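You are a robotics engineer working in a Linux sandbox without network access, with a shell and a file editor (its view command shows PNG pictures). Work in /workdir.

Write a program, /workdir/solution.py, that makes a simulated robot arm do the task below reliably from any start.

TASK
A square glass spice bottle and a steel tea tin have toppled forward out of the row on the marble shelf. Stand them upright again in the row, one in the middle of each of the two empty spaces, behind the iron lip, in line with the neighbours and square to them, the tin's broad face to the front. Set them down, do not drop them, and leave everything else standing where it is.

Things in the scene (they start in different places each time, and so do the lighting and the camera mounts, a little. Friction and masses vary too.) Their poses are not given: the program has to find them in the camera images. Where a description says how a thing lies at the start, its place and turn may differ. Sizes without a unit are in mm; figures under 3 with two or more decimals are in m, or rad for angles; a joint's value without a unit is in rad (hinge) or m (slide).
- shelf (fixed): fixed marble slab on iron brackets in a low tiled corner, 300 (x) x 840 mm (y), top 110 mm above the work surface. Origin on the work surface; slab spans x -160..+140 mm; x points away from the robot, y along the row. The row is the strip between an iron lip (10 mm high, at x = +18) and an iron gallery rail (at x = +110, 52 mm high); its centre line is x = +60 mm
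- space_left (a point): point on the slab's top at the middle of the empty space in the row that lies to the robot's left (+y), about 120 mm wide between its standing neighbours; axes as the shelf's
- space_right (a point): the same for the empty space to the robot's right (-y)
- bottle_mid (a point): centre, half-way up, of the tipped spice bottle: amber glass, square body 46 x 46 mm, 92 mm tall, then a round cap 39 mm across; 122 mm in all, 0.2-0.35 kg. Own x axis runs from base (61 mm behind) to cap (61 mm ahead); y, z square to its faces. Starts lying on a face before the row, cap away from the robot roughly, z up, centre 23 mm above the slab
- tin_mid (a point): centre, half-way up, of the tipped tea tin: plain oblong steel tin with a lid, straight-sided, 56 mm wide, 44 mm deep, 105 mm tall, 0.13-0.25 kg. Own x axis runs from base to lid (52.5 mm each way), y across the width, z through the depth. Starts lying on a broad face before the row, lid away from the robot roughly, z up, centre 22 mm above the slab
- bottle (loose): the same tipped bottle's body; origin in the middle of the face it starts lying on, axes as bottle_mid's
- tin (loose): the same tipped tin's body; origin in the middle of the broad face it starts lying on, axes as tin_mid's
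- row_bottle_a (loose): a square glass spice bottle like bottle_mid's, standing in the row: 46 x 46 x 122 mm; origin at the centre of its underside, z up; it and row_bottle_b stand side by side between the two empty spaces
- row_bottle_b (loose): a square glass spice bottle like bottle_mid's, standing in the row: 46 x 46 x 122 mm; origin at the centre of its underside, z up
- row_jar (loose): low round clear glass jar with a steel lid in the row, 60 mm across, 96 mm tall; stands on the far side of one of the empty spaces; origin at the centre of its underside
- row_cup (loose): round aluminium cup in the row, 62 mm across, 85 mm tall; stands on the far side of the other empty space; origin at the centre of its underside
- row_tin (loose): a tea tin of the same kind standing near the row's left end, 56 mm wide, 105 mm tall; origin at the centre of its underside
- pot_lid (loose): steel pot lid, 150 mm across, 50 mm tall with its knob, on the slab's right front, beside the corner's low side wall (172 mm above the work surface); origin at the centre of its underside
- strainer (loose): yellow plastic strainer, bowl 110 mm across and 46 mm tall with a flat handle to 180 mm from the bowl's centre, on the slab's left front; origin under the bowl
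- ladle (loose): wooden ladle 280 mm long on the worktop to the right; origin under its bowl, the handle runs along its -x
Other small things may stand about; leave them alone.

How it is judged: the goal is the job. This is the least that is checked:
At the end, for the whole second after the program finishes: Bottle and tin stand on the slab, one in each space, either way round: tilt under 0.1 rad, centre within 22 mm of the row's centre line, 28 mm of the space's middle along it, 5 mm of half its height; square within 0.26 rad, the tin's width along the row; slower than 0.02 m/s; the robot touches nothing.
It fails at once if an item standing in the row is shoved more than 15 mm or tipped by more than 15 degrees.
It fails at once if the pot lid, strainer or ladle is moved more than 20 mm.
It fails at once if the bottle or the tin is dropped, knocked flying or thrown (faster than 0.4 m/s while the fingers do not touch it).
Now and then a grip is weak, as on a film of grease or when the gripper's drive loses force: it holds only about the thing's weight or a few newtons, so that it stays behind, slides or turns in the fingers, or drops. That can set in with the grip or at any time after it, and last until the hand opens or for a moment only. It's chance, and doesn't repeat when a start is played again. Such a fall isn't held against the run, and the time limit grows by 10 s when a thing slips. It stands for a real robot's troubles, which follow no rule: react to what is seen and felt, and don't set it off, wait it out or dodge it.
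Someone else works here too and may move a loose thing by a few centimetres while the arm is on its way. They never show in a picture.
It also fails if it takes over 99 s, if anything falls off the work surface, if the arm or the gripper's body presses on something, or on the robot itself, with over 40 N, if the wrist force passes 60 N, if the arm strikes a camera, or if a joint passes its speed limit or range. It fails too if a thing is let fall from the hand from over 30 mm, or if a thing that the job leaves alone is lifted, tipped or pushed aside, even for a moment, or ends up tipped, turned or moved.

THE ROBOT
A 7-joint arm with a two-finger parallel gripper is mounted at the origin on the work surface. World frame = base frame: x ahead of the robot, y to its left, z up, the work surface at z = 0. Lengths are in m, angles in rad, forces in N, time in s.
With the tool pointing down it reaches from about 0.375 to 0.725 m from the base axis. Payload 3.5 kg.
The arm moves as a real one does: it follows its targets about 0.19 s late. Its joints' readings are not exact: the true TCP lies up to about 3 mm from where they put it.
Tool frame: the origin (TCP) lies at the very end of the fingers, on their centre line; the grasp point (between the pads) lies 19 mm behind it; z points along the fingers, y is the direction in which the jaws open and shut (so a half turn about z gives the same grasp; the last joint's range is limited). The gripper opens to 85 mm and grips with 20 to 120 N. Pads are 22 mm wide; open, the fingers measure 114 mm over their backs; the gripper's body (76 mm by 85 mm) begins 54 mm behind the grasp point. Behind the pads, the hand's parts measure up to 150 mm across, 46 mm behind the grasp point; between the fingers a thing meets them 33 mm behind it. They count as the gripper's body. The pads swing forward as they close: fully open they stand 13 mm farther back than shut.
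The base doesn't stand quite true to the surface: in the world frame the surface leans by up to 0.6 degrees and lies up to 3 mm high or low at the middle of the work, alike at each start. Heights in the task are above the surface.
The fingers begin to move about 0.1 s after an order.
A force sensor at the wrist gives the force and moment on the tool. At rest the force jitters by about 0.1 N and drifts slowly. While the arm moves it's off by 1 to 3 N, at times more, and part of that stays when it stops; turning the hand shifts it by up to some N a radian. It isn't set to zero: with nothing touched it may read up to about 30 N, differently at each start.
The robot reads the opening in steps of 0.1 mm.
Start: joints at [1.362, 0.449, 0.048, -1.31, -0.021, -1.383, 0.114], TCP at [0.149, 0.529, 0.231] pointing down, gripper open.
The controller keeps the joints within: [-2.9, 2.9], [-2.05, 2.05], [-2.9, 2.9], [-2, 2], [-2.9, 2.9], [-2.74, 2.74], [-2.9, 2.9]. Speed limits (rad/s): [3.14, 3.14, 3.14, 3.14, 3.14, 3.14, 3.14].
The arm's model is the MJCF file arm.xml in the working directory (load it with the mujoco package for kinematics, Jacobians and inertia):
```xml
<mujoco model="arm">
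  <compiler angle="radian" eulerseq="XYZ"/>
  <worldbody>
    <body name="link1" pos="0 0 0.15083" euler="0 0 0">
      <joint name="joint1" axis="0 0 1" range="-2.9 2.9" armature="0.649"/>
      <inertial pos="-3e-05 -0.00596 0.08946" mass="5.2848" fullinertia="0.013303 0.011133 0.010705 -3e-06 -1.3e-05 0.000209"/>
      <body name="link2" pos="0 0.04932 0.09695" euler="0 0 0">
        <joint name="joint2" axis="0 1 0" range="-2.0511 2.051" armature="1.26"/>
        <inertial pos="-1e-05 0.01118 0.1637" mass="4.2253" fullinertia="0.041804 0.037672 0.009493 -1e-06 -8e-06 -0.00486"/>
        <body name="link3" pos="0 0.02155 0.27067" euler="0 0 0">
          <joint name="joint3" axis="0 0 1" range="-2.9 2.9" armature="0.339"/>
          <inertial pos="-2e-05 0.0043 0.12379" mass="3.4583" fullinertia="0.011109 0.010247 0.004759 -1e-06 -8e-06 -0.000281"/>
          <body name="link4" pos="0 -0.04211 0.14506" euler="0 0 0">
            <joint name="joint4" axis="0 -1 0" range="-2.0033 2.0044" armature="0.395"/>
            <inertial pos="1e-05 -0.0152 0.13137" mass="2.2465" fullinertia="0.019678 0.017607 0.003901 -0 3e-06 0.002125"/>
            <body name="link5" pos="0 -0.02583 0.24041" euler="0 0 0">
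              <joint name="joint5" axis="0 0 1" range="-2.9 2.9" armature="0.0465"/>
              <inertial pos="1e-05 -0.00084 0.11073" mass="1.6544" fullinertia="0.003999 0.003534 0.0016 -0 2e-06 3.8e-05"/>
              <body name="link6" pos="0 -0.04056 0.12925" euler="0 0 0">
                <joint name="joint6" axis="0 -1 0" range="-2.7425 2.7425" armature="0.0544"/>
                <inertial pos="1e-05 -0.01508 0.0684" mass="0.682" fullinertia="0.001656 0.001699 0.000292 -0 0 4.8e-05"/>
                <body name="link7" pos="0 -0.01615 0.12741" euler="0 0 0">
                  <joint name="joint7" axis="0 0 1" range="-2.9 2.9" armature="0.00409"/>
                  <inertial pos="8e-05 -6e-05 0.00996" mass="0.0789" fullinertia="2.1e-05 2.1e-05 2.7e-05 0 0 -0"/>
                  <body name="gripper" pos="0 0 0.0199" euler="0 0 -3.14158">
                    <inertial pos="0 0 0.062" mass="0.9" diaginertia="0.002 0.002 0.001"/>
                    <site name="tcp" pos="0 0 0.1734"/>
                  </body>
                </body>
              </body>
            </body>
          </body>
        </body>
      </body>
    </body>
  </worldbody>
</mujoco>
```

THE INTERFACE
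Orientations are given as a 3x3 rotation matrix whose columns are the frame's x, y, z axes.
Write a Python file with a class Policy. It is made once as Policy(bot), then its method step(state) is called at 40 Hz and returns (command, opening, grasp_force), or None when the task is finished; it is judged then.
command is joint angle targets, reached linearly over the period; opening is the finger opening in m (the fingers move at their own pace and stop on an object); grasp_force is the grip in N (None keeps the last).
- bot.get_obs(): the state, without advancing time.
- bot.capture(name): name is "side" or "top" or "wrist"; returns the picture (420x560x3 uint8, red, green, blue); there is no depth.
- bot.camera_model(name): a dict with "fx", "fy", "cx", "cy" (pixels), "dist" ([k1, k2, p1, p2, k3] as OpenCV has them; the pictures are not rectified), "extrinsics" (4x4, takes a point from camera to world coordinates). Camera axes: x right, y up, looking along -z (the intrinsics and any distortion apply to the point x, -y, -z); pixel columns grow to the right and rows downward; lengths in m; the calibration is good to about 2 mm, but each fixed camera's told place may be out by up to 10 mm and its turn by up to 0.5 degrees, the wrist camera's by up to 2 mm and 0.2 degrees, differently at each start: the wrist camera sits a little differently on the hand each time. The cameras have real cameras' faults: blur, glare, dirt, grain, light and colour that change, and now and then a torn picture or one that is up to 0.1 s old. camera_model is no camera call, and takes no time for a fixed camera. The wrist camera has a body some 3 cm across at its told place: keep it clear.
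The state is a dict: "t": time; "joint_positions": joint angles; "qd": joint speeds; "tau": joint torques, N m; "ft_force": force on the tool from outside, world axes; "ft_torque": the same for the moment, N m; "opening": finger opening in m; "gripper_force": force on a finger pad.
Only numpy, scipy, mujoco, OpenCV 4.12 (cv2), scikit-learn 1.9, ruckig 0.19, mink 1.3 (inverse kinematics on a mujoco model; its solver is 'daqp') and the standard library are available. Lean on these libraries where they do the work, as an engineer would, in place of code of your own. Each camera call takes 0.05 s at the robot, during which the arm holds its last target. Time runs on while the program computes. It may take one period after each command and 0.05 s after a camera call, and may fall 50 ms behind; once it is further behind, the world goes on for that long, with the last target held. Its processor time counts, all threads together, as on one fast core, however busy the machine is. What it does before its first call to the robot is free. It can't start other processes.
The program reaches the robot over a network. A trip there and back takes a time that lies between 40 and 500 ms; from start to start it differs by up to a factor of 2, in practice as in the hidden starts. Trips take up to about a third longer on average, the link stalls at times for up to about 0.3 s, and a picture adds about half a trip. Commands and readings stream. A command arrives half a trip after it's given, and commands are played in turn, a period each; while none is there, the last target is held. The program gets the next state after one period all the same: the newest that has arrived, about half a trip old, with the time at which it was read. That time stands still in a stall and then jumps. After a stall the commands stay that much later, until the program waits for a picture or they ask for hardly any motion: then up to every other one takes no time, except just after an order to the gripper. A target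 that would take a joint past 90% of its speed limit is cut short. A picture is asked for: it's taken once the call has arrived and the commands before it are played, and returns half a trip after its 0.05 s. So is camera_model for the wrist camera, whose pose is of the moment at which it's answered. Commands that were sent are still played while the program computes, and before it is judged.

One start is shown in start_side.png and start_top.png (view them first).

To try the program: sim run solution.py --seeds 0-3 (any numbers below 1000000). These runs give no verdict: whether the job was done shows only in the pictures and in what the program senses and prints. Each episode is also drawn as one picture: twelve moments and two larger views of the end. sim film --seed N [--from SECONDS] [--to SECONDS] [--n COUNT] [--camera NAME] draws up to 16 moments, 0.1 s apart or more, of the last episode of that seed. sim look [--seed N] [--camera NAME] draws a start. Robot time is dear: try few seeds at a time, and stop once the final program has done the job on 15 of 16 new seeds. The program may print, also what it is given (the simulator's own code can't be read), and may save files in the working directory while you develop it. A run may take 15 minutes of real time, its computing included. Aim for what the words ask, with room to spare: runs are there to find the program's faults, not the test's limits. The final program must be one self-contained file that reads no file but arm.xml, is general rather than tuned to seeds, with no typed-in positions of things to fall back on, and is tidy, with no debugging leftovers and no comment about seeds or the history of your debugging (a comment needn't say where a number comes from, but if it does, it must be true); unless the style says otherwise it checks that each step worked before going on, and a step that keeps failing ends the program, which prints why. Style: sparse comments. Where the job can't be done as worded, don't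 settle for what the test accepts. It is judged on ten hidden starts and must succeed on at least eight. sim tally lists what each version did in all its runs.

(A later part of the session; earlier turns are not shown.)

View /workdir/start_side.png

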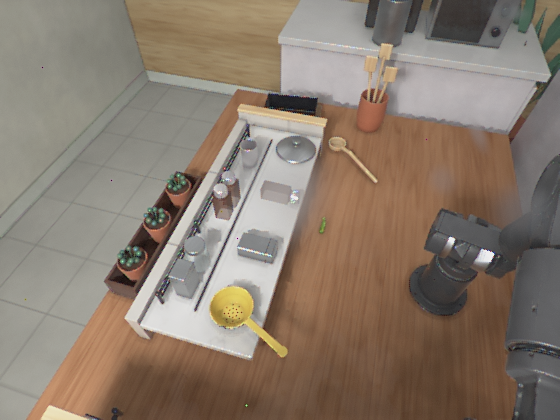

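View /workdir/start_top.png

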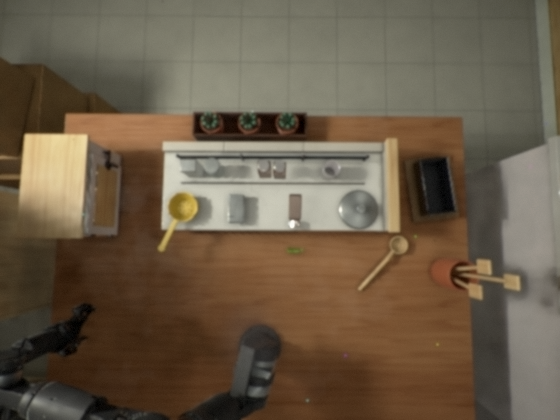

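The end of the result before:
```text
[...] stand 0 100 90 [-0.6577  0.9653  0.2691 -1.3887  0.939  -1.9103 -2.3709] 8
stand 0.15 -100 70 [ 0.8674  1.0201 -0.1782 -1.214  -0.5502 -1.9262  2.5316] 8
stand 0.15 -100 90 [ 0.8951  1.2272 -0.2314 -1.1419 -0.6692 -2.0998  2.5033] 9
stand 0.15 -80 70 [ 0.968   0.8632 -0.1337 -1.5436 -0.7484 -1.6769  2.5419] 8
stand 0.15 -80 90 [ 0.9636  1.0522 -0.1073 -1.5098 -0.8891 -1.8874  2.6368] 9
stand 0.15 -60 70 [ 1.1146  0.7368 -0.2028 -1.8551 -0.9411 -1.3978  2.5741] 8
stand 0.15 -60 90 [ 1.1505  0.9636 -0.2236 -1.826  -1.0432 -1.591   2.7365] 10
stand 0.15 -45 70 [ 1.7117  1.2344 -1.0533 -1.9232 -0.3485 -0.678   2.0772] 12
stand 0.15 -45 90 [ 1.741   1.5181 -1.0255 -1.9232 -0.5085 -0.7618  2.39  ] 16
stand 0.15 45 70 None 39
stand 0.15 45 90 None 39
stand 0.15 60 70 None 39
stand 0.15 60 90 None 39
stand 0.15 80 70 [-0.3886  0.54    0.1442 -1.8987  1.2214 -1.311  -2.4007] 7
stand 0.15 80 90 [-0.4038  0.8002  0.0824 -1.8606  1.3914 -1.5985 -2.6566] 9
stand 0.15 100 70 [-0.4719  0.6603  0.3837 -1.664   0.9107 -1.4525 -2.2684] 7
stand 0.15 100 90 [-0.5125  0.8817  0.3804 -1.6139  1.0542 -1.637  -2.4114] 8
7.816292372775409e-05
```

```bash
cd /workdir; cat > part1.py <<'E'
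"""Stand a toppled spice bottle and tea tin back in the row on the shelf.

The arm cannot tilt the hand far enough to right a thing straight into the row, so each is
first stood up on the front of the slab and then carried into its space by the top.
"""
import itertools
from dataclasses import dataclass

import cv2
import mink
import mujoco
import numpy as np
from scipy.spatial.transform import Rotation

cv2.setNumThreads(1)

DT = 0.025
X, Y, Z = np.eye(3)

# The shelf, in a frame on the slab's top.
SLAB_HEIGHT, SLAB_FRONT, SLAB_BACK, SLAB_END = 0.110, -0.160, 0.140, 0.420
LIP_X, LIP_END, ROW_X, RAIL_X, SPACE = 0.018, 0.350, 0.060, 0.110, 0.120

# The hand, in the tool frame moved back to the grasp point.
GRASP_POINT = 0.019
OPEN, GRIP = 0.085, 40.0


def frame(p=(0, 0, 0), rx=0.0, ry=0.0, rz=0.0):
    T = np.eye(4)
    if rx or ry or rz:
        T[:3, :3] = Rotation.from_euler("xyz", [rx, ry, rz]).as_matrix()
    T[:3, 3] = p
    return T


def apply(T, points):
    return points @ T[:3, :3].T + T[:3, 3]


def raised(T, height):
    return frame(height * Z) @ T


def distance(A, B):
    return np.linalg.norm(A[:3, 3] - B[:3, 3])


def turn(A, B):
    return np.arccos(np.clip((np.sum(A[:3, :3] * B[:3, :3]) - 1) / 2, -1, 1))


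def upright(T):
    return T[2, 0] > 0.9


inv = np.linalg.inv
STANDING = frame(ry=-np.pi / 2)


# ---------------------------------------------------------------- shapes

def circle(radius, n=20):
    a = np.arange(n) * 2 * np.pi / n
    return radius * np.c_[np.cos(a), np.sin(a)]


def oblong(a, b, rounding=0.0):
    corners = np.array([[1, 1], [-1, 1], [-1, -1], [1, -1]]) * [a - rounding, b - rounding]
    if not rounding:
        return corners
    arc = circle(rounding, 8)
    return np.array([c + arc[(2 * i + k) % 8] for i, c in enumerate(corners) for k in range(3)])


def prism(section, *levels):
    return np.vstack([np.c_[np.full(len(section), x), section] for x in levels])


def band(section, x, end=0, dark=False):
    """Marks round a prism: (from, to, two normals that must face the camera, is a dark line)."""
    ring = prism(section, x)
    marks = []
    for a, b in zip(ring, np.roll(ring, -1, axis=0)):
        side = np.cross(b - a, X) / np.linalg.norm(b - a)
        marks.append(np.r_[a, b, side, end * X if end else side, dark])
    return marks


class Shape:
    """Convex parts and surface marks about a thing's middle, x running from base to top."""

    def __init__(self, half, parts, marks, top=None, is_round=False, amber=False):
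        self.half, self.parts, self.marks = np.array(half), parts, np.array(marks)
        self.top, self.is_round, self.amber = top, is_round, amber

    def reach_down(self, T):
        return T[2, 3] - apply(T, np.vstack(self.parts))[:, 2].min()

    def rests(self, lying):
        """Each way to rest on a plane: (pose, height of the top, outline of the top)."""
        h, w, d = self.half
        yield raised(STANDING, h), 2 * h, self.top[:, ::-1]
        if lying:
            low, high = self.parts[0][:, 0].min(), self.parts[0][:, 0].max()
            for roll, across, up in [(0, w, d)] + [(np.pi / 2, d, w)] * int(w != d):
                outline = oblong((high - low) / 2, across) + [(high + low) / 2, 0]
                yield frame(up * Z, rx=roll), 2 * up - 0.003, outline


def round_shape(radius, height, base_radius=None):
    h, rim = height / 2, circle(radius)
    body = np.vstack([prism(rim, h), prism(circle(base_radius or radius), -h)])
    return Shape([h, radius, radius], [body], band(rim, h, 1), rim, is_round=True)


TIN_SECTION, CAP = oblong(0.028, 0.022), circle(0.0195, 16)
TIN = Shape([0.0525, 0.028, 0.022], [prism(oblong(0.028, 0.022, 0.004), -0.0525, 0.0525)],
            band(TIN_SECTION, 0.052, 1) + band(TIN_SECTION, -0.052, -1)
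            + band(TIN_SECTION, 0.0365, dark=True), TIN_SECTION)
BOTTLE = Shape([0.061, 0.023, 0.023],
               [prism(oblong(0.023, 0.023, 0.005), -0.061, 0.029), prism(CAP, 0.040, 0.061)],
               band(CAP, 0.061, 1), CAP, amber=True)
JAR, CUP = round_shape(0.030, 0.096), round_shape(0.031, 0.085)
LID_RIM, STRAINER = round_shape(0.075, 0.006), round_shape(0.055, 0.046, 0.030)
SHELF = Shape([0, 0, 0], [], [
    np.r_[SLAB_FRONT, -LIP_END, 0, SLAB_FRONT, LIP_END, 0, Z, Z, False],
    np.r_[LIP_X, -LIP_END, 0.008, LIP_X, LIP_END, 0.008, Z, Z, True]])
SHAPES = {"bottle": BOTTLE, "tin": TIN}


def hand_boxes(opening):
    """The gripper as (low corner, high corner) boxes, fingers first."""
    w, tip = opening / 2, GRASP_POINT - 0.013 * (opening / OPEN) ** 2.5
    finger = np.array([[[-0.011, w, tip - 0.022], [0.011, w + 0.0145, tip]],
                       [[-0.014, w, tip - 0.040], [0.014, w + 0.021, tip - 0.022]],
                       [[-0.019, 0, -0.075], [0.019, 0.054 + w / 2, -0.033]]])
    body = [[[-0.038, -0.0425, -0.155], [0.038, 0.0425, -0.054]]]
    return np.concatenate([finger, np.sort(finger * [1, -1, 1], axis=1), body])


# ---------------------------------------------------------------- vision

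class View:
    """An undistorted picture as log brightness and warmth, with the hand masked out."""

    def __init__(self, image, camera, pose, hand=None, opening=OPEN):
        K = np.array([[camera["fx"], 0, camera["cx"]], [0, camera["fy"], camera["cy"]], [0, 0, 1]])
        self.P = K @ np.diag([1, -1, -1]) @ inv(pose)[:3]
        self.eye = pose[:3, 3]
        image = cv2.undistort(image, K, np.asarray(camera["dist"])).astype(np.float32)
        self.log = np.log(cv2.GaussianBlur(image, (0, 0), 0.7) + 0.15 * float(image.mean()) + 1)
        self.tone = cv2.transform(self.log, np.float32([[0.3, 0.4, 0.3], [0.7, 0, -0.7]]))
        self.slope = slope(self.tone)
        self.clear = np.zeros(image.shape[:2], np.float32)
        self.clear[3:-3, 3:-3] = 1
        if hand is not None:
            for box in hand_boxes(opening)[:-1]:
                corners = apply(hand, np.array(list(itertools.product(*box.T))))
                hull = cv2.convexHull(self.project(corners).astype(np.int32))
                cv2.fillConvexPoly(self.clear, hull, 0)
                cv2.polylines(self.clear, [hull], True, 0, 14)

    def project(self, points):
        h = points @ self.P[:, :3].T + self.P[:, 3]
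        return (h[..., :2] / np.maximum(h[..., 2:], 0.01)).astype(np.float32)

    def at(self, layer, points):
        """A layer's values at world points given as a 2-D array of points."""
        return sample(layer, self.project(points))

    def outline(self, shape, T, spacing):
        """Points on the shape's visible edges, their normals in the picture, and which are dark lines."""
        parts = [apply(T, part) for part in shape.parts]
        rings = [p[cv2.convexHull(self.project(p), returnPoints=False)[:, 0]] for p in parts]
        m = shape.marks
        sight = apply(inv(T), self.eye) - m[:, :3]
        sight /= np.linalg.norm(sight, axis=1, keepdims=True)
        m = m[np.minimum(np.sum(sight * m[:, 6:9], 1), np.sum(sight * m[:, 9:12], 1)) > 0.1]
        a = np.vstack(rings + [apply(T, m[:, :3])])
        b = np.vstack([np.roll(r, -1, axis=0) for r in rings] + [apply(T, m[:, 3:6])])
        dark = np.r_[np.zeros(len(a) - len(m)), m[:, 12]] > 0
        length = np.linalg.norm(b - a, axis=1)
        ends = np.cumsum(length)
        s = np.arange(spacing / 2, ends[-1], spacing)
        i = np.searchsorted(ends, s)
        along = (b - a)[i] / length[i, None]
        points = b[i] - along * (ends[i] - s)[:, None]
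        uv = self.project(points)
        normal = (self.project(points + 0.001 * along) - uv)[:, ::-1] * np.float32([1, -1])
        normal /= np.linalg.norm(normal, axis=1, keepdims=True) + 1e-6
        keep = np.ones(len(s), bool)
        if len(parts) == 2:
            split = (shape.parts[0][:, 0].max() + shape.parts[1][:, 0].min()) / 2
            near = int(apply(inv(T), self.eye)[0] > split)
            ring = self.project(rings[near])
            edge, rel = np.roll(ring, -1, axis=0) - ring, uv[:, None] - ring
            inside = (edge[:, 0] * rel[..., 1] - edge[:, 1] * rel[..., 0] > 0).all(axis=1)
            keep = ~(inside & ((i >= len(rings[0])) != near))
        return points[keep], normal[keep], dark[i][keep]


def sample(layer, uv):
    return cv2.remap(layer, np.ascontiguousarray(uv, np.float32), None, cv2.INTER_LINEAR)


def slope(tone):
    return np.dstack([cv2.Sobel(tone, -1, *d, scale=1 / 8) for d in ((1, 0), (0, 1))])


def edge_strength(g, nx, ny):
    across = np.hypot(g[..., 0] * nx + g[..., 2] * ny, g[..., 1] * nx + g[..., 3] * ny)
    return saturate(across - np.abs(g[..., 0] * ny - g[..., 2] * nx))


def saturate(contrast):
    contrast = np.maximum(contrast, 0)
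    return contrast / (contrast + 0.03)


def fit(shape, T, views, span, axes=np.eye(3), rounds=4, spacing=0.005):
    """Move T, within +-span (three shifts, three turns along axes), onto the edges. Gives (score, T)."""
    span = np.array(span, float)
    free = np.flatnonzero(span)
    steps = {2: 13, 3: 9, 4: 7}.get(len(free), 5)
    grid = np.indices([steps] * len(free)).reshape(len(free), -1).T * 2 / (steps - 1) - 1
    T = T.copy()
    for _ in range(rounds):
        total, seen, count = -0.02 * np.sum(grid ** 2, axis=1), 0, 0
        for view in views:
            points, normal, dark = view.outline(shape, T, spacing)
            count = max(count, len(points))
            ok = view.at(view.clear, points[None])[0] > 0.5
            if ok.sum() < 4:
                continue
            points, normal, dark = points[ok], normal[ok], dark[ok]
            uv = view.project(points)
            moves = np.concatenate([np.broadcast_to(axes.T[:, None], (3, len(points), 3)),
                                    np.cross(axes.T[:, None], points - T[:3, 3])])[free]
            moves = 0.1 * moves * span[free, None, None]
            J = 10 * np.sum((view.project(points + moves) - uv) * normal, axis=2)
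            reach = 2 * int(min(np.abs(J).sum(axis=0).max(), 80)) + 8
            line = uv[:, None] + np.arange(-reach, reach + 1)[:, None] / 2 * normal[:, None]
            g = sample(view.slope, line) * sample(view.clear, line)[..., None]
            profile = edge_strength(g, normal[:, :1], normal[:, 1:])
            rise = g[dark, :, 0] * normal[dark, :1] + g[dark, :, 2] * normal[dark, 1:]
            profile[dark] = 2 * saturate(np.minimum(np.roll(rise, -3, 1), -np.roll(rise, 3, 1)))
            cell = 2 * int(np.median(np.linalg.norm(J, axis=0)) * 2 / (steps - 1)) + 1
            profile = cv2.blur(cv2.dilate(profile, np.ones((1, cell))), (cell, 1))
            index = np.clip(grid @ (2 * J) + reach + 0.5, 0, 2 * reach).astype(int)
            total += profile.take(index + np.arange(len(uv)) * (2 * reach + 1)).sum(axis=1)
            seen += len(uv)
        step = np.zeros(6)
        step[free] = grid[total.argmax()] * span[free]
        T[:3, 3] += axes @ step[:3]
        T[:3, :3] = Rotation.from_rotvec(axes @ step[3:]).as_matrix() @ T[:3, :3]
        span *= 3 / (steps - 1)
    return total.max() / max(seen, 0.6 * count), T


def colour_match(shape, T, views):
    """1 when the shape's inside is amber or grey as it should be, falling to 0.3 when it is not."""
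    body = shape.parts[0]
    inside = apply(T, (body + body.mean(axis=0)) / 2)[None]
    warmth = np.concatenate([v.at(v.tone, inside)[v.at(v.clear, inside) > 0.5][:, 1] for v in views])
    return 0.3 + 0.7 * np.mean((warmth > 0.17) == shape.amber) if len(warmth) else 0.3


def plane_grid(T, xs, ys, height):
    return apply(T, np.stack(np.broadcast_arrays(xs[:, None], ys, height), axis=-1))


def guesses(shape, views, floor, x_range, y_range, lying, count):
    """Likely resting poses, from matching the outline of the top in pictures laid out flat."""
    cell, bins = 0.0025, 18
    for rest, height, outline in shape.rests(lying):
        pad = int(np.linalg.norm(outline, axis=1).max() / cell) + 2
        xs, ys = (np.arange(lo - pad * cell, hi + pad * cell, cell) for lo, hi in (x_range, y_range))
        points = plane_grid(floor, xs, ys, height)
        maps = np.zeros((bins, len(xs), len(ys)), np.float32)
        cover = np.full(maps.shape[1:], 0.3, np.float32)
        for view in views:
            clear = cv2.erode(view.at(view.clear, points), np.ones((3, 3)))
            g = slope(view.at(cv2.blur(view.tone, (3, 3)), points))
            cover += clear
            for k, a in enumerate(np.arange(bins, dtype=np.float32) * np.pi / bins):
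                maps[k] += clear * edge_strength(g, np.cos(a), np.sin(a))
        maps = [cv2.GaussianBlur(m / cover, (3, 3), 0) for m in maps]
        sides = np.roll(outline, -1, axis=0) - outline
        shares = np.linspace(0.1, 0.9, 7) if len(outline) == 4 else [0.5]
        spots = np.concatenate([(outline + s * sides) @ [1, 1j] for s in shares])
        normals = np.tile(np.angle(sides @ [1, 1j]) + np.pi / 2, len(shares))
        yaws = np.arange(bins if len(outline) == 4 else 1) * np.pi / bins
        n, m = len(xs) - 2 * pad, len(ys) - 2 * pad
        votes = np.zeros((len(yaws), n, m), np.float32)
        for vote, yaw in zip(votes, yaws):
            for spot, normal in zip((spots - spots.mean()) * np.exp(1j * yaw) / cell, normals + yaw):
                i, j = pad + round(spot.real), pad + round(spot.imag)
                vote += maps[round(normal * bins / np.pi) % bins][i:i + n, j:j + m]
        best = votes.max(axis=0)
        if not upright(rest):
            spins = [0, np.pi]
        else:
            spins = [0] if shape.is_round or len(outline) == 4 else np.arange(3) * np.pi / 6
        for _ in range(count):
            i, j = np.unravel_index(best.argmax(), best.shape)
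            best[max(i - 6, 0):i + 7, max(j - 6, 0):j + 7] = 0
            for spin in spins:
                place = frame([xs[i + pad], ys[j + pad], 0], rz=yaws[votes[:, i, j].argmax()] + spin)
                yield floor @ place @ frame(-spots.mean().real * X) @ rest


def search(shape, views, floor, x_range, y_range, lying=False, count=3):
    """Resting poses of the shape in an area of the floor frame as (score, T), best first."""
    def refine(poses, shift, spin, rounds):
        found = [fit(shape, T, views, [shift, shift, 0, 0, 0, spin * (not shape.is_round)], rounds=rounds)
                 for T in poses]
        if not shape.is_round:
            found = [(score * colour_match(shape, T, views), T) for score, T in found]
        return sorted(found, key=lambda f: -f[0])

    rough = refine(guesses(shape, views, floor, x_range, y_range, lying, count), 0.010, 0.22, 2)
    return refine([T for _, T in rough[:6]], 0.003, 0.06, 2)


def find_shelf(view):
    """The shelf's pose from overhead: a dark line (the lip) behind the step from wood to marble."""
    cell = 0.004
    xs, ys = np.arange(0.2, 0.9, cell), np.arange(-0.7, 0.7, cell)
    gap = round((LIP_X - SLAB_FRONT) / cell)
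    found = []
    for yaw in np.arange(-0.3, 0.3, 0.01):
        tone = view.at(view.tone, plane_grid(frame(rz=yaw), xs, ys, SLAB_HEIGHT + 0.004))
        grey, marble = tone[..., 0], tone[..., 0] - tone[..., 1]
        lip = saturate(np.minimum(np.roll(grey, 2, 0), np.roll(grey, -2, 0)) - grey)
        front = saturate(0.2 * (np.roll(marble, gap - 2, 0) - np.roll(marble, gap + 2, 0)))
        score = (cv2.blur(lip, (round(2 * LIP_END / cell), 1))
                 * cv2.blur(front, (round(2 * SLAB_END / cell), 1)))
        i, j = np.unravel_index(score.argmax(), score.shape)
        found.append((score[i, j], frame(rz=yaw) @ frame([xs[i], ys[j], SLAB_HEIGHT])))
    return max(found, key=lambda f: f[0])
E
cat > vt.py <<'E'
from part1 import *
import pickle,time,k
def draw(im,v,shape,T,c=(0,255,0)):
    p,n,d=v.outline(shape,T,.004)
    for u in v.project(p): cv2.circle(im,(int(u[0]*8),int(u[1]*8)),5,c,-1,cv2.LINE_AA,3)
def pic(v):
    im=np.exp(v.log); im-=im.min(); im=(im/np.percentile(im,99)*240).clip(0,255).astype(np.uint8)[...,::-1].copy(); im[v.clear<.5,0]=120; return im
if __name__=='__main__':
  rows=[]
  for s in (3,8,9,14,22):
    D,L=pickle.load(open(f'data/p{s}.pkl','rb'))
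    t=time.time()
    top=View(D[0][1],D[0][2],D[0][2]['extrinsics']); sc,S=find_shelf(top); print(s,'shelf',sc,S[:3,3],S[1,0],time.time()-t)
    V=[View(x[1],x[2],x[2]['extrinsics'],k.fk(x[3])@frame(-.019*Z)) for x in D[2:]]; W=V[:2]
    sc,S=fit(SHELF,S,W,[.025,0,0,0,0,.03],S[:3,:3],2,.01)
    sc,S=fit(SHELF,S,W,[.003,0,.006,0,0,.005],S[:3,:3],3,.01); print(' ',sc,S[:3,3],S[1,0],time.time()-t)
    sc,S2=fit(SHELF,S,V,[.002,0,.004,0.01,0.015,.003],S[:3,:3],8,.01); print(' ',sc,S2[:3,3],S2[:3,2])
    ims=[pic(v) for v in V]
    for im,v in zip(ims,V): draw(im,v,SHELF,S,(0,0,255))
    for n,sh,xr,yr,ly in (('bot',BOTTLE,(-.17,0),(-.3,.3),1),('tin',TIN,(-.17,0),(-.3,.3),1),('rb',BOTTLE,(.04,.08),(-.1,.1),0),('jarL',JAR,(.04,.08),(.14,.26),0),('cupL',CUP,(.04,.08),(.14,.26),0),('jarR',JAR,(.04,.08),(-.26,-.14),0),('cupR',CUP,(.04,.08),(-.26,-.14),0),('lid',LID_RIM,(-.14,-.03),(-.38,-.2),0),('str',STRAINER,(-.14,-.03),(.25,.42),0)):
        t=time.time(); F=search(sh,W if n!='str' else [top],S,xr,yr,ly); print('  ',n,[(round(float(a),2),(1000*(inv(S)@T)[:3,3]).round().astype(int).tolist()) for a,T in F[:5]],round(time.time()-t,2))
        for im,v in zip(ims,V): draw(im,v,sh,F[0][1])
        if ly:
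            for v in V[2:]:
                a,T=fit(sh,F[0][1],[v],[.008,.008,0,0,0,.1]); print('      close',round(a,2),(T-F[0][1])[:3,3]*1000,turn(T,F[0][1]))
    rows.append(np.hstack(ims[:3]))
  cv2.imwrite('z.png',np.vstack(rows))
E
python vt.py
```

View /workdir/z.png

```text
3 shelf 0.60615987 [0.5718 0.0257 0.11  ] 0.00999983333416695 0.2391822338104248
  1.7552722259521483 [0.5489 0.0255 0.1129] 0.0064843295585477944 0.3297536373138428
  1.4617904084304285 [0.5499 0.0255 0.1099] [-0.0423  0.0134  0.999 ]
   bot [(0.15, [-4, -77, 61]), (0.15, [-7, -67, 61]), (0.13, [-7, -54, 61]), (0.13, [-7, -55, 61]), (0.13, [-7, -54, 61])] 0.2
      close 0.41 [-3.7969 11.6328  0.    ] 0.020800781249968526
      close 0.41 [-3.3906  6.7969  0.    ] 0.09311523437499385
   tin [(0.38, [-16, -293, 52]), (0.29, [-7, -78, 52]), (0.27, [-4, -30, 28]), (0.26, [-13, -53, 28]), (0.24, [-12, -84, 52])] 0.18
      close 0.14 [-9.0313 -6.4414  0.    ] 0.11127929687499213
      close -0.0 [0. 0. 0.] 0.0
   rb [(0.3, [64, -11, 61]), (0.28, [66, -11, 61]), (0.15, [80, 21, 61]), (0.14, [77, -55, 61]), (0.12, [73, -62, 61])] 0.08
   jarL [(0.55, [64, 214, 48]), (0.54, [66, 223, 48]), (0.17, [81, 152, 48])] 0.02
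   cupL [(0.59, [66, 219, 42]), (0.58, [67, 218, 42]), (0.18, [84, 153, 42])] 0.02
   jarR [(0.48, [72, -204, 48]), (0.37, [72, -200, 48]), (0.11, [82, -250, 48])] 0.02
   cupR [(0.47, [74, -204, 42]), (0.22, [81, -140, 42]), (0.16, [71, -263, 42])] 0.02
   lid [(0.7, [-70, -321, 3]), (0.19, [-35, -374, 3]), (0.15, [-49, -242, 3])] 0.02
   str [(0.69, [-81, 326, 23]), (0.69, [-80, 325, 23]), (0.23, [-139, 373, 23])] 0.01
8 shelf 0.61782783 [0.5899 0.0777 0.11  ] 0.029995500202495962 0.22297048568725586
  1.6535093090580957 [0.569  0.0771 0.1122] 0.029097454983831293 0.305980920791626
  1.3541246314810103 [0.5699 0.0771 0.1097] [-0.0383  0.0048  0.9993]
   bot [(0.11, [-11, -99, 61]), (0.11, [-10, -100, 61]), (0.09, [-13, -121, 61]), (0.08, [-41, -291, 61]), (0.08, [-37, -281, 61])] 0.15
      close 0.25 [2.3984 9.2422 0.    ] 0.03749999999997224
      close 0.28 [-2.875   6.7656  0.    ] 0.10688476562499034
   tin [(0.38, [-36, -303, 52]), (0.21, [-18, 229, 52]), (0.2, [-16, 11, 52]), (0.16, [8, -12, 28]), (0.16, [-7, -16, 22])] 0.18
      close 0.25 [-2.1055  7.1133  0.    ] 0.1413085937499985
      close -0.0 [0. 0. 0.] 0.0
   rb [(0.14, [81, 27, 61]), (0.12, [74, 23, 61]), (0.11, [65, -65, 61]), (0.1, [75, 24, 61]), (0.07, [72, 76, 61])] 0.07
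   jarL [(0.45, [54, 206, 48]), (0.15, [93, 157, 48]), (0.12, [71, 178, 48])] 0.02
   cupL [(0.32, [70, 232, 43]), (0.14, [74, 159, 43]), (0.13, [71, 179, 43])] 0.02
   jarR [(0.38, [63, -203, 48]), (0.28, [77, -202, 48]), (0.17, [65, -232, 48])] 0.02
   cupR [(0.28, [77, -202, 43]), (0.24, [75, -194, 43]), (0.19, [68, -257, 43])] 0.02
   lid [(0.57, [-76, -332, 3]), (0.19, [-46, -370, 3]), (0.15, [-48, -277, 3])] 0.03
   str [(0.74, [-73, 335, 23]), (0.3, [-126, 411, 23]), (0.26, [-130, 372, 23])] 0.01
9 shelf 0.57260954 [ 0.6489 -0.0205  0.11  ] 0.029995500202495962 0.18394184112548828
  0.9618449024981762 [ 0.6194 -0.0215  0.1053] 0.024899770061659627 0.23152589797973633
  1.0100451912466935 [ 0.6194 -0.0215  0.105 ] [-0.0188  0.0054  0.9998]
   bot [(0.45, [-95, 307, 23]), (0.35, [-72, 285, 23]), (0.33, [-59, 299, 23]), (0.3, [-58, 295, 23]), (0.12, [-121, 254, 23])] 0.13
      close -0.0 [0. 0. 0.] 0.0
      close 0.06 [6.2813 0.918  0.    ] 0.1178710937499962
   tin [(0.16, [5, 142, 52]), (0.15, [-77, 264, 53]), (0.15, [-2, 254, 28]), (0.14, [-19, 267, 28]), (0.14, [-13, -68, 28])] 0.14
      close -0.0 [0. 0. 0.] 2.1073424255447017e-08
      close 0.12 [-3.7539  6.668   0.    ] 0.005908203125010787
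   rb [(0.25, [34, -1, 61]), (0.21, [34, -2, 61]), (0.2, [34, -1, 61]), (0.19, [31, -51, 61]), (0.15, [36, -58, 61])] 0.08
   jarL [(0.44, [59, 210, 48]), (0.4, [64, 214, 48]), (0.25, [71, 153, 48])] 0.02
   cupL [(0.47, [63, 212, 42]), (0.46, [64, 211, 42]), (0.25, [53, 158, 42])] 0.02
   jarR [(0.42, [65, -208, 48]), (0.39, [75, -212, 48]), (0.23, [71, -201, 48])] 0.02
   cupR [(0.45, [71, -209, 42]), (0.35, [70, -206, 42]), (0.32, [43, -209, 42])] 0.02
   lid [(0.72, [-70, -335, 3]), (0.26, [-49, -323, 3]), (0.16, [-122, -379, 3])] 0.02
   str [(0.71, [-67, 321, 23]), (0.5, [-97, 275, 23]), (0.3, [-126, 406, 23])] 0.01
14 shelf 0.5805108 [0.5481 0.0915 0.11  ] 0.04997916927067865 0.19076848030090332
  1.4255886478235227 [0.5316 0.0907 0.1047] 0.03772542074797858 0.23682808876037598
  1.232380672859746 [0.5317 0.0907 0.1069] [-0.0072  0.0054  1.    ]
   bot [(0.14, [-6, 139, 61]), (0.11, [-4, 141, 61]), (0.11, [-1, -317, 61]), (0.11, [-3, 123, 61]), (0.1, [-3, -97, 61])] 0.13
      close -0.0 [0. 0. 0.] 0.0
      close 0.32 [ 1.8555 -7.3438  0.    ] 0.06503906249999608
   tin [(0.6, [-38, -288, 52]), (0.42, [-19, -225, 22]), (0.39, [-19, -225, 28]), (0.37, [-34, -293, 28]), (0.37, [-35, -290, 28])] 0.16
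      close 0.28 [ 6.8633 -8.5391  0.    ] 0.05449218750000152
      close -0.0 [0. 0. 0.] 2.1073424255447017e-08
   rb [(0.32, [62, -30, 61]), (0.3, [67, -29, 61]), (0.27, [43, -19, 61]), (0.24, [36, -11, 61]), (0.23, [40, -14, 61])] 0.07
   jarL [(0.48, [68, 195, 48]), (0.37, [50, 149, 48]), (0.34, [67, 184, 48])] 0.02
   cupL [(0.56, [69, 202, 42]), (0.56, [69, 202, 42]), (0.43, [44, 172, 42])] 0.01
   jarR [(0.38, [67, -213, 48]), (0.2, [69, -144, 48]), (0.17, [71, -166, 48])] 0.02
   cupR [(0.37, [70, -210, 42]), (0.37, [70, -210, 42]), (0.22, [66, -144, 42])] 0.02
   lid [(0.71, [-74, -328, 3]), (0.36, [-47, -325, 3]), (0.25, [-45, -240, 3])] 0.03
   str [(0.77, [-99, 328, 23]), (0.38, [-154, 409, 23]), (0.18, [-39, 416, 23])] 0.01
22 shelf 0.50737023 [0.5318 0.0213 0.11  ] 0.00999983333416695 0.19805121421813965
  1.0524488456881775 [0.5152 0.0212 0.118 ] 0.013144152737429428 0.24410033226013184
  0.9948173660106874 [0.5155 0.0212 0.1163] [-0.0293 -0.0094  0.9995]
   bot [(0.14, [3, 192, 61]), (0.14, [-2, -151, 61]), (0.13, [2, -145, 61]), (0.12, [-3, -150, 61]), (0.12, [-3, -151, 61])] 0.13
      close -0.0 [0. 0. 0.] 0.0
      close 0.44 [-2.6797 -6.1641  0.    ] 0.0979492187499985
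   tin [(0.55, [-12, -278, 52]), (0.43, [3, -162, 28]), (0.42, [0, -154, 28]), (0.41, [-8, -141, 52]), (0.34, [-8, -26, 22])] 0.16
      close 0.17 [-2.7969  3.8203  0.    ] 0.06010742187500544
      close -0.0 [0. 0. 0.] 2.1073424255447017e-08
   rb [(0.2, [64, -14, 61]), (0.2, [55, 8, 61]), (0.19, [53, 16, 61]), (0.19, [53, 16, 61]), (0.16, [63, 14, 61])] 0.08
   jarL [(0.32, [66, 207, 48]), (0.3, [65, 181, 48]), (0.15, [77, 172, 48])] 0.02
   cupL [(0.46, [64, 228, 42]), (0.36, [62, 193, 42]), (0.24, [68, 181, 42])] 0.02
   jarR [(0.35, [47, -150, 48]), (0.23, [70, -215, 48]), (0.14, [87, -249, 48])] 0.02
   cupR [(0.31, [56, -127, 42]), (0.27, [72, -218, 42]), (0.17, [86, -164, 42])] 0.02
   lid [(0.57, [-72, -311, 3]), (0.23, [-44, -368, 3]), (0.2, [-49, -378, 3])] 0.02
   str [(0.72, [-96, 311, 23]), (0.72, [-95, 311, 23]), (0.31, [-30, 395, 23])] 0.01
```

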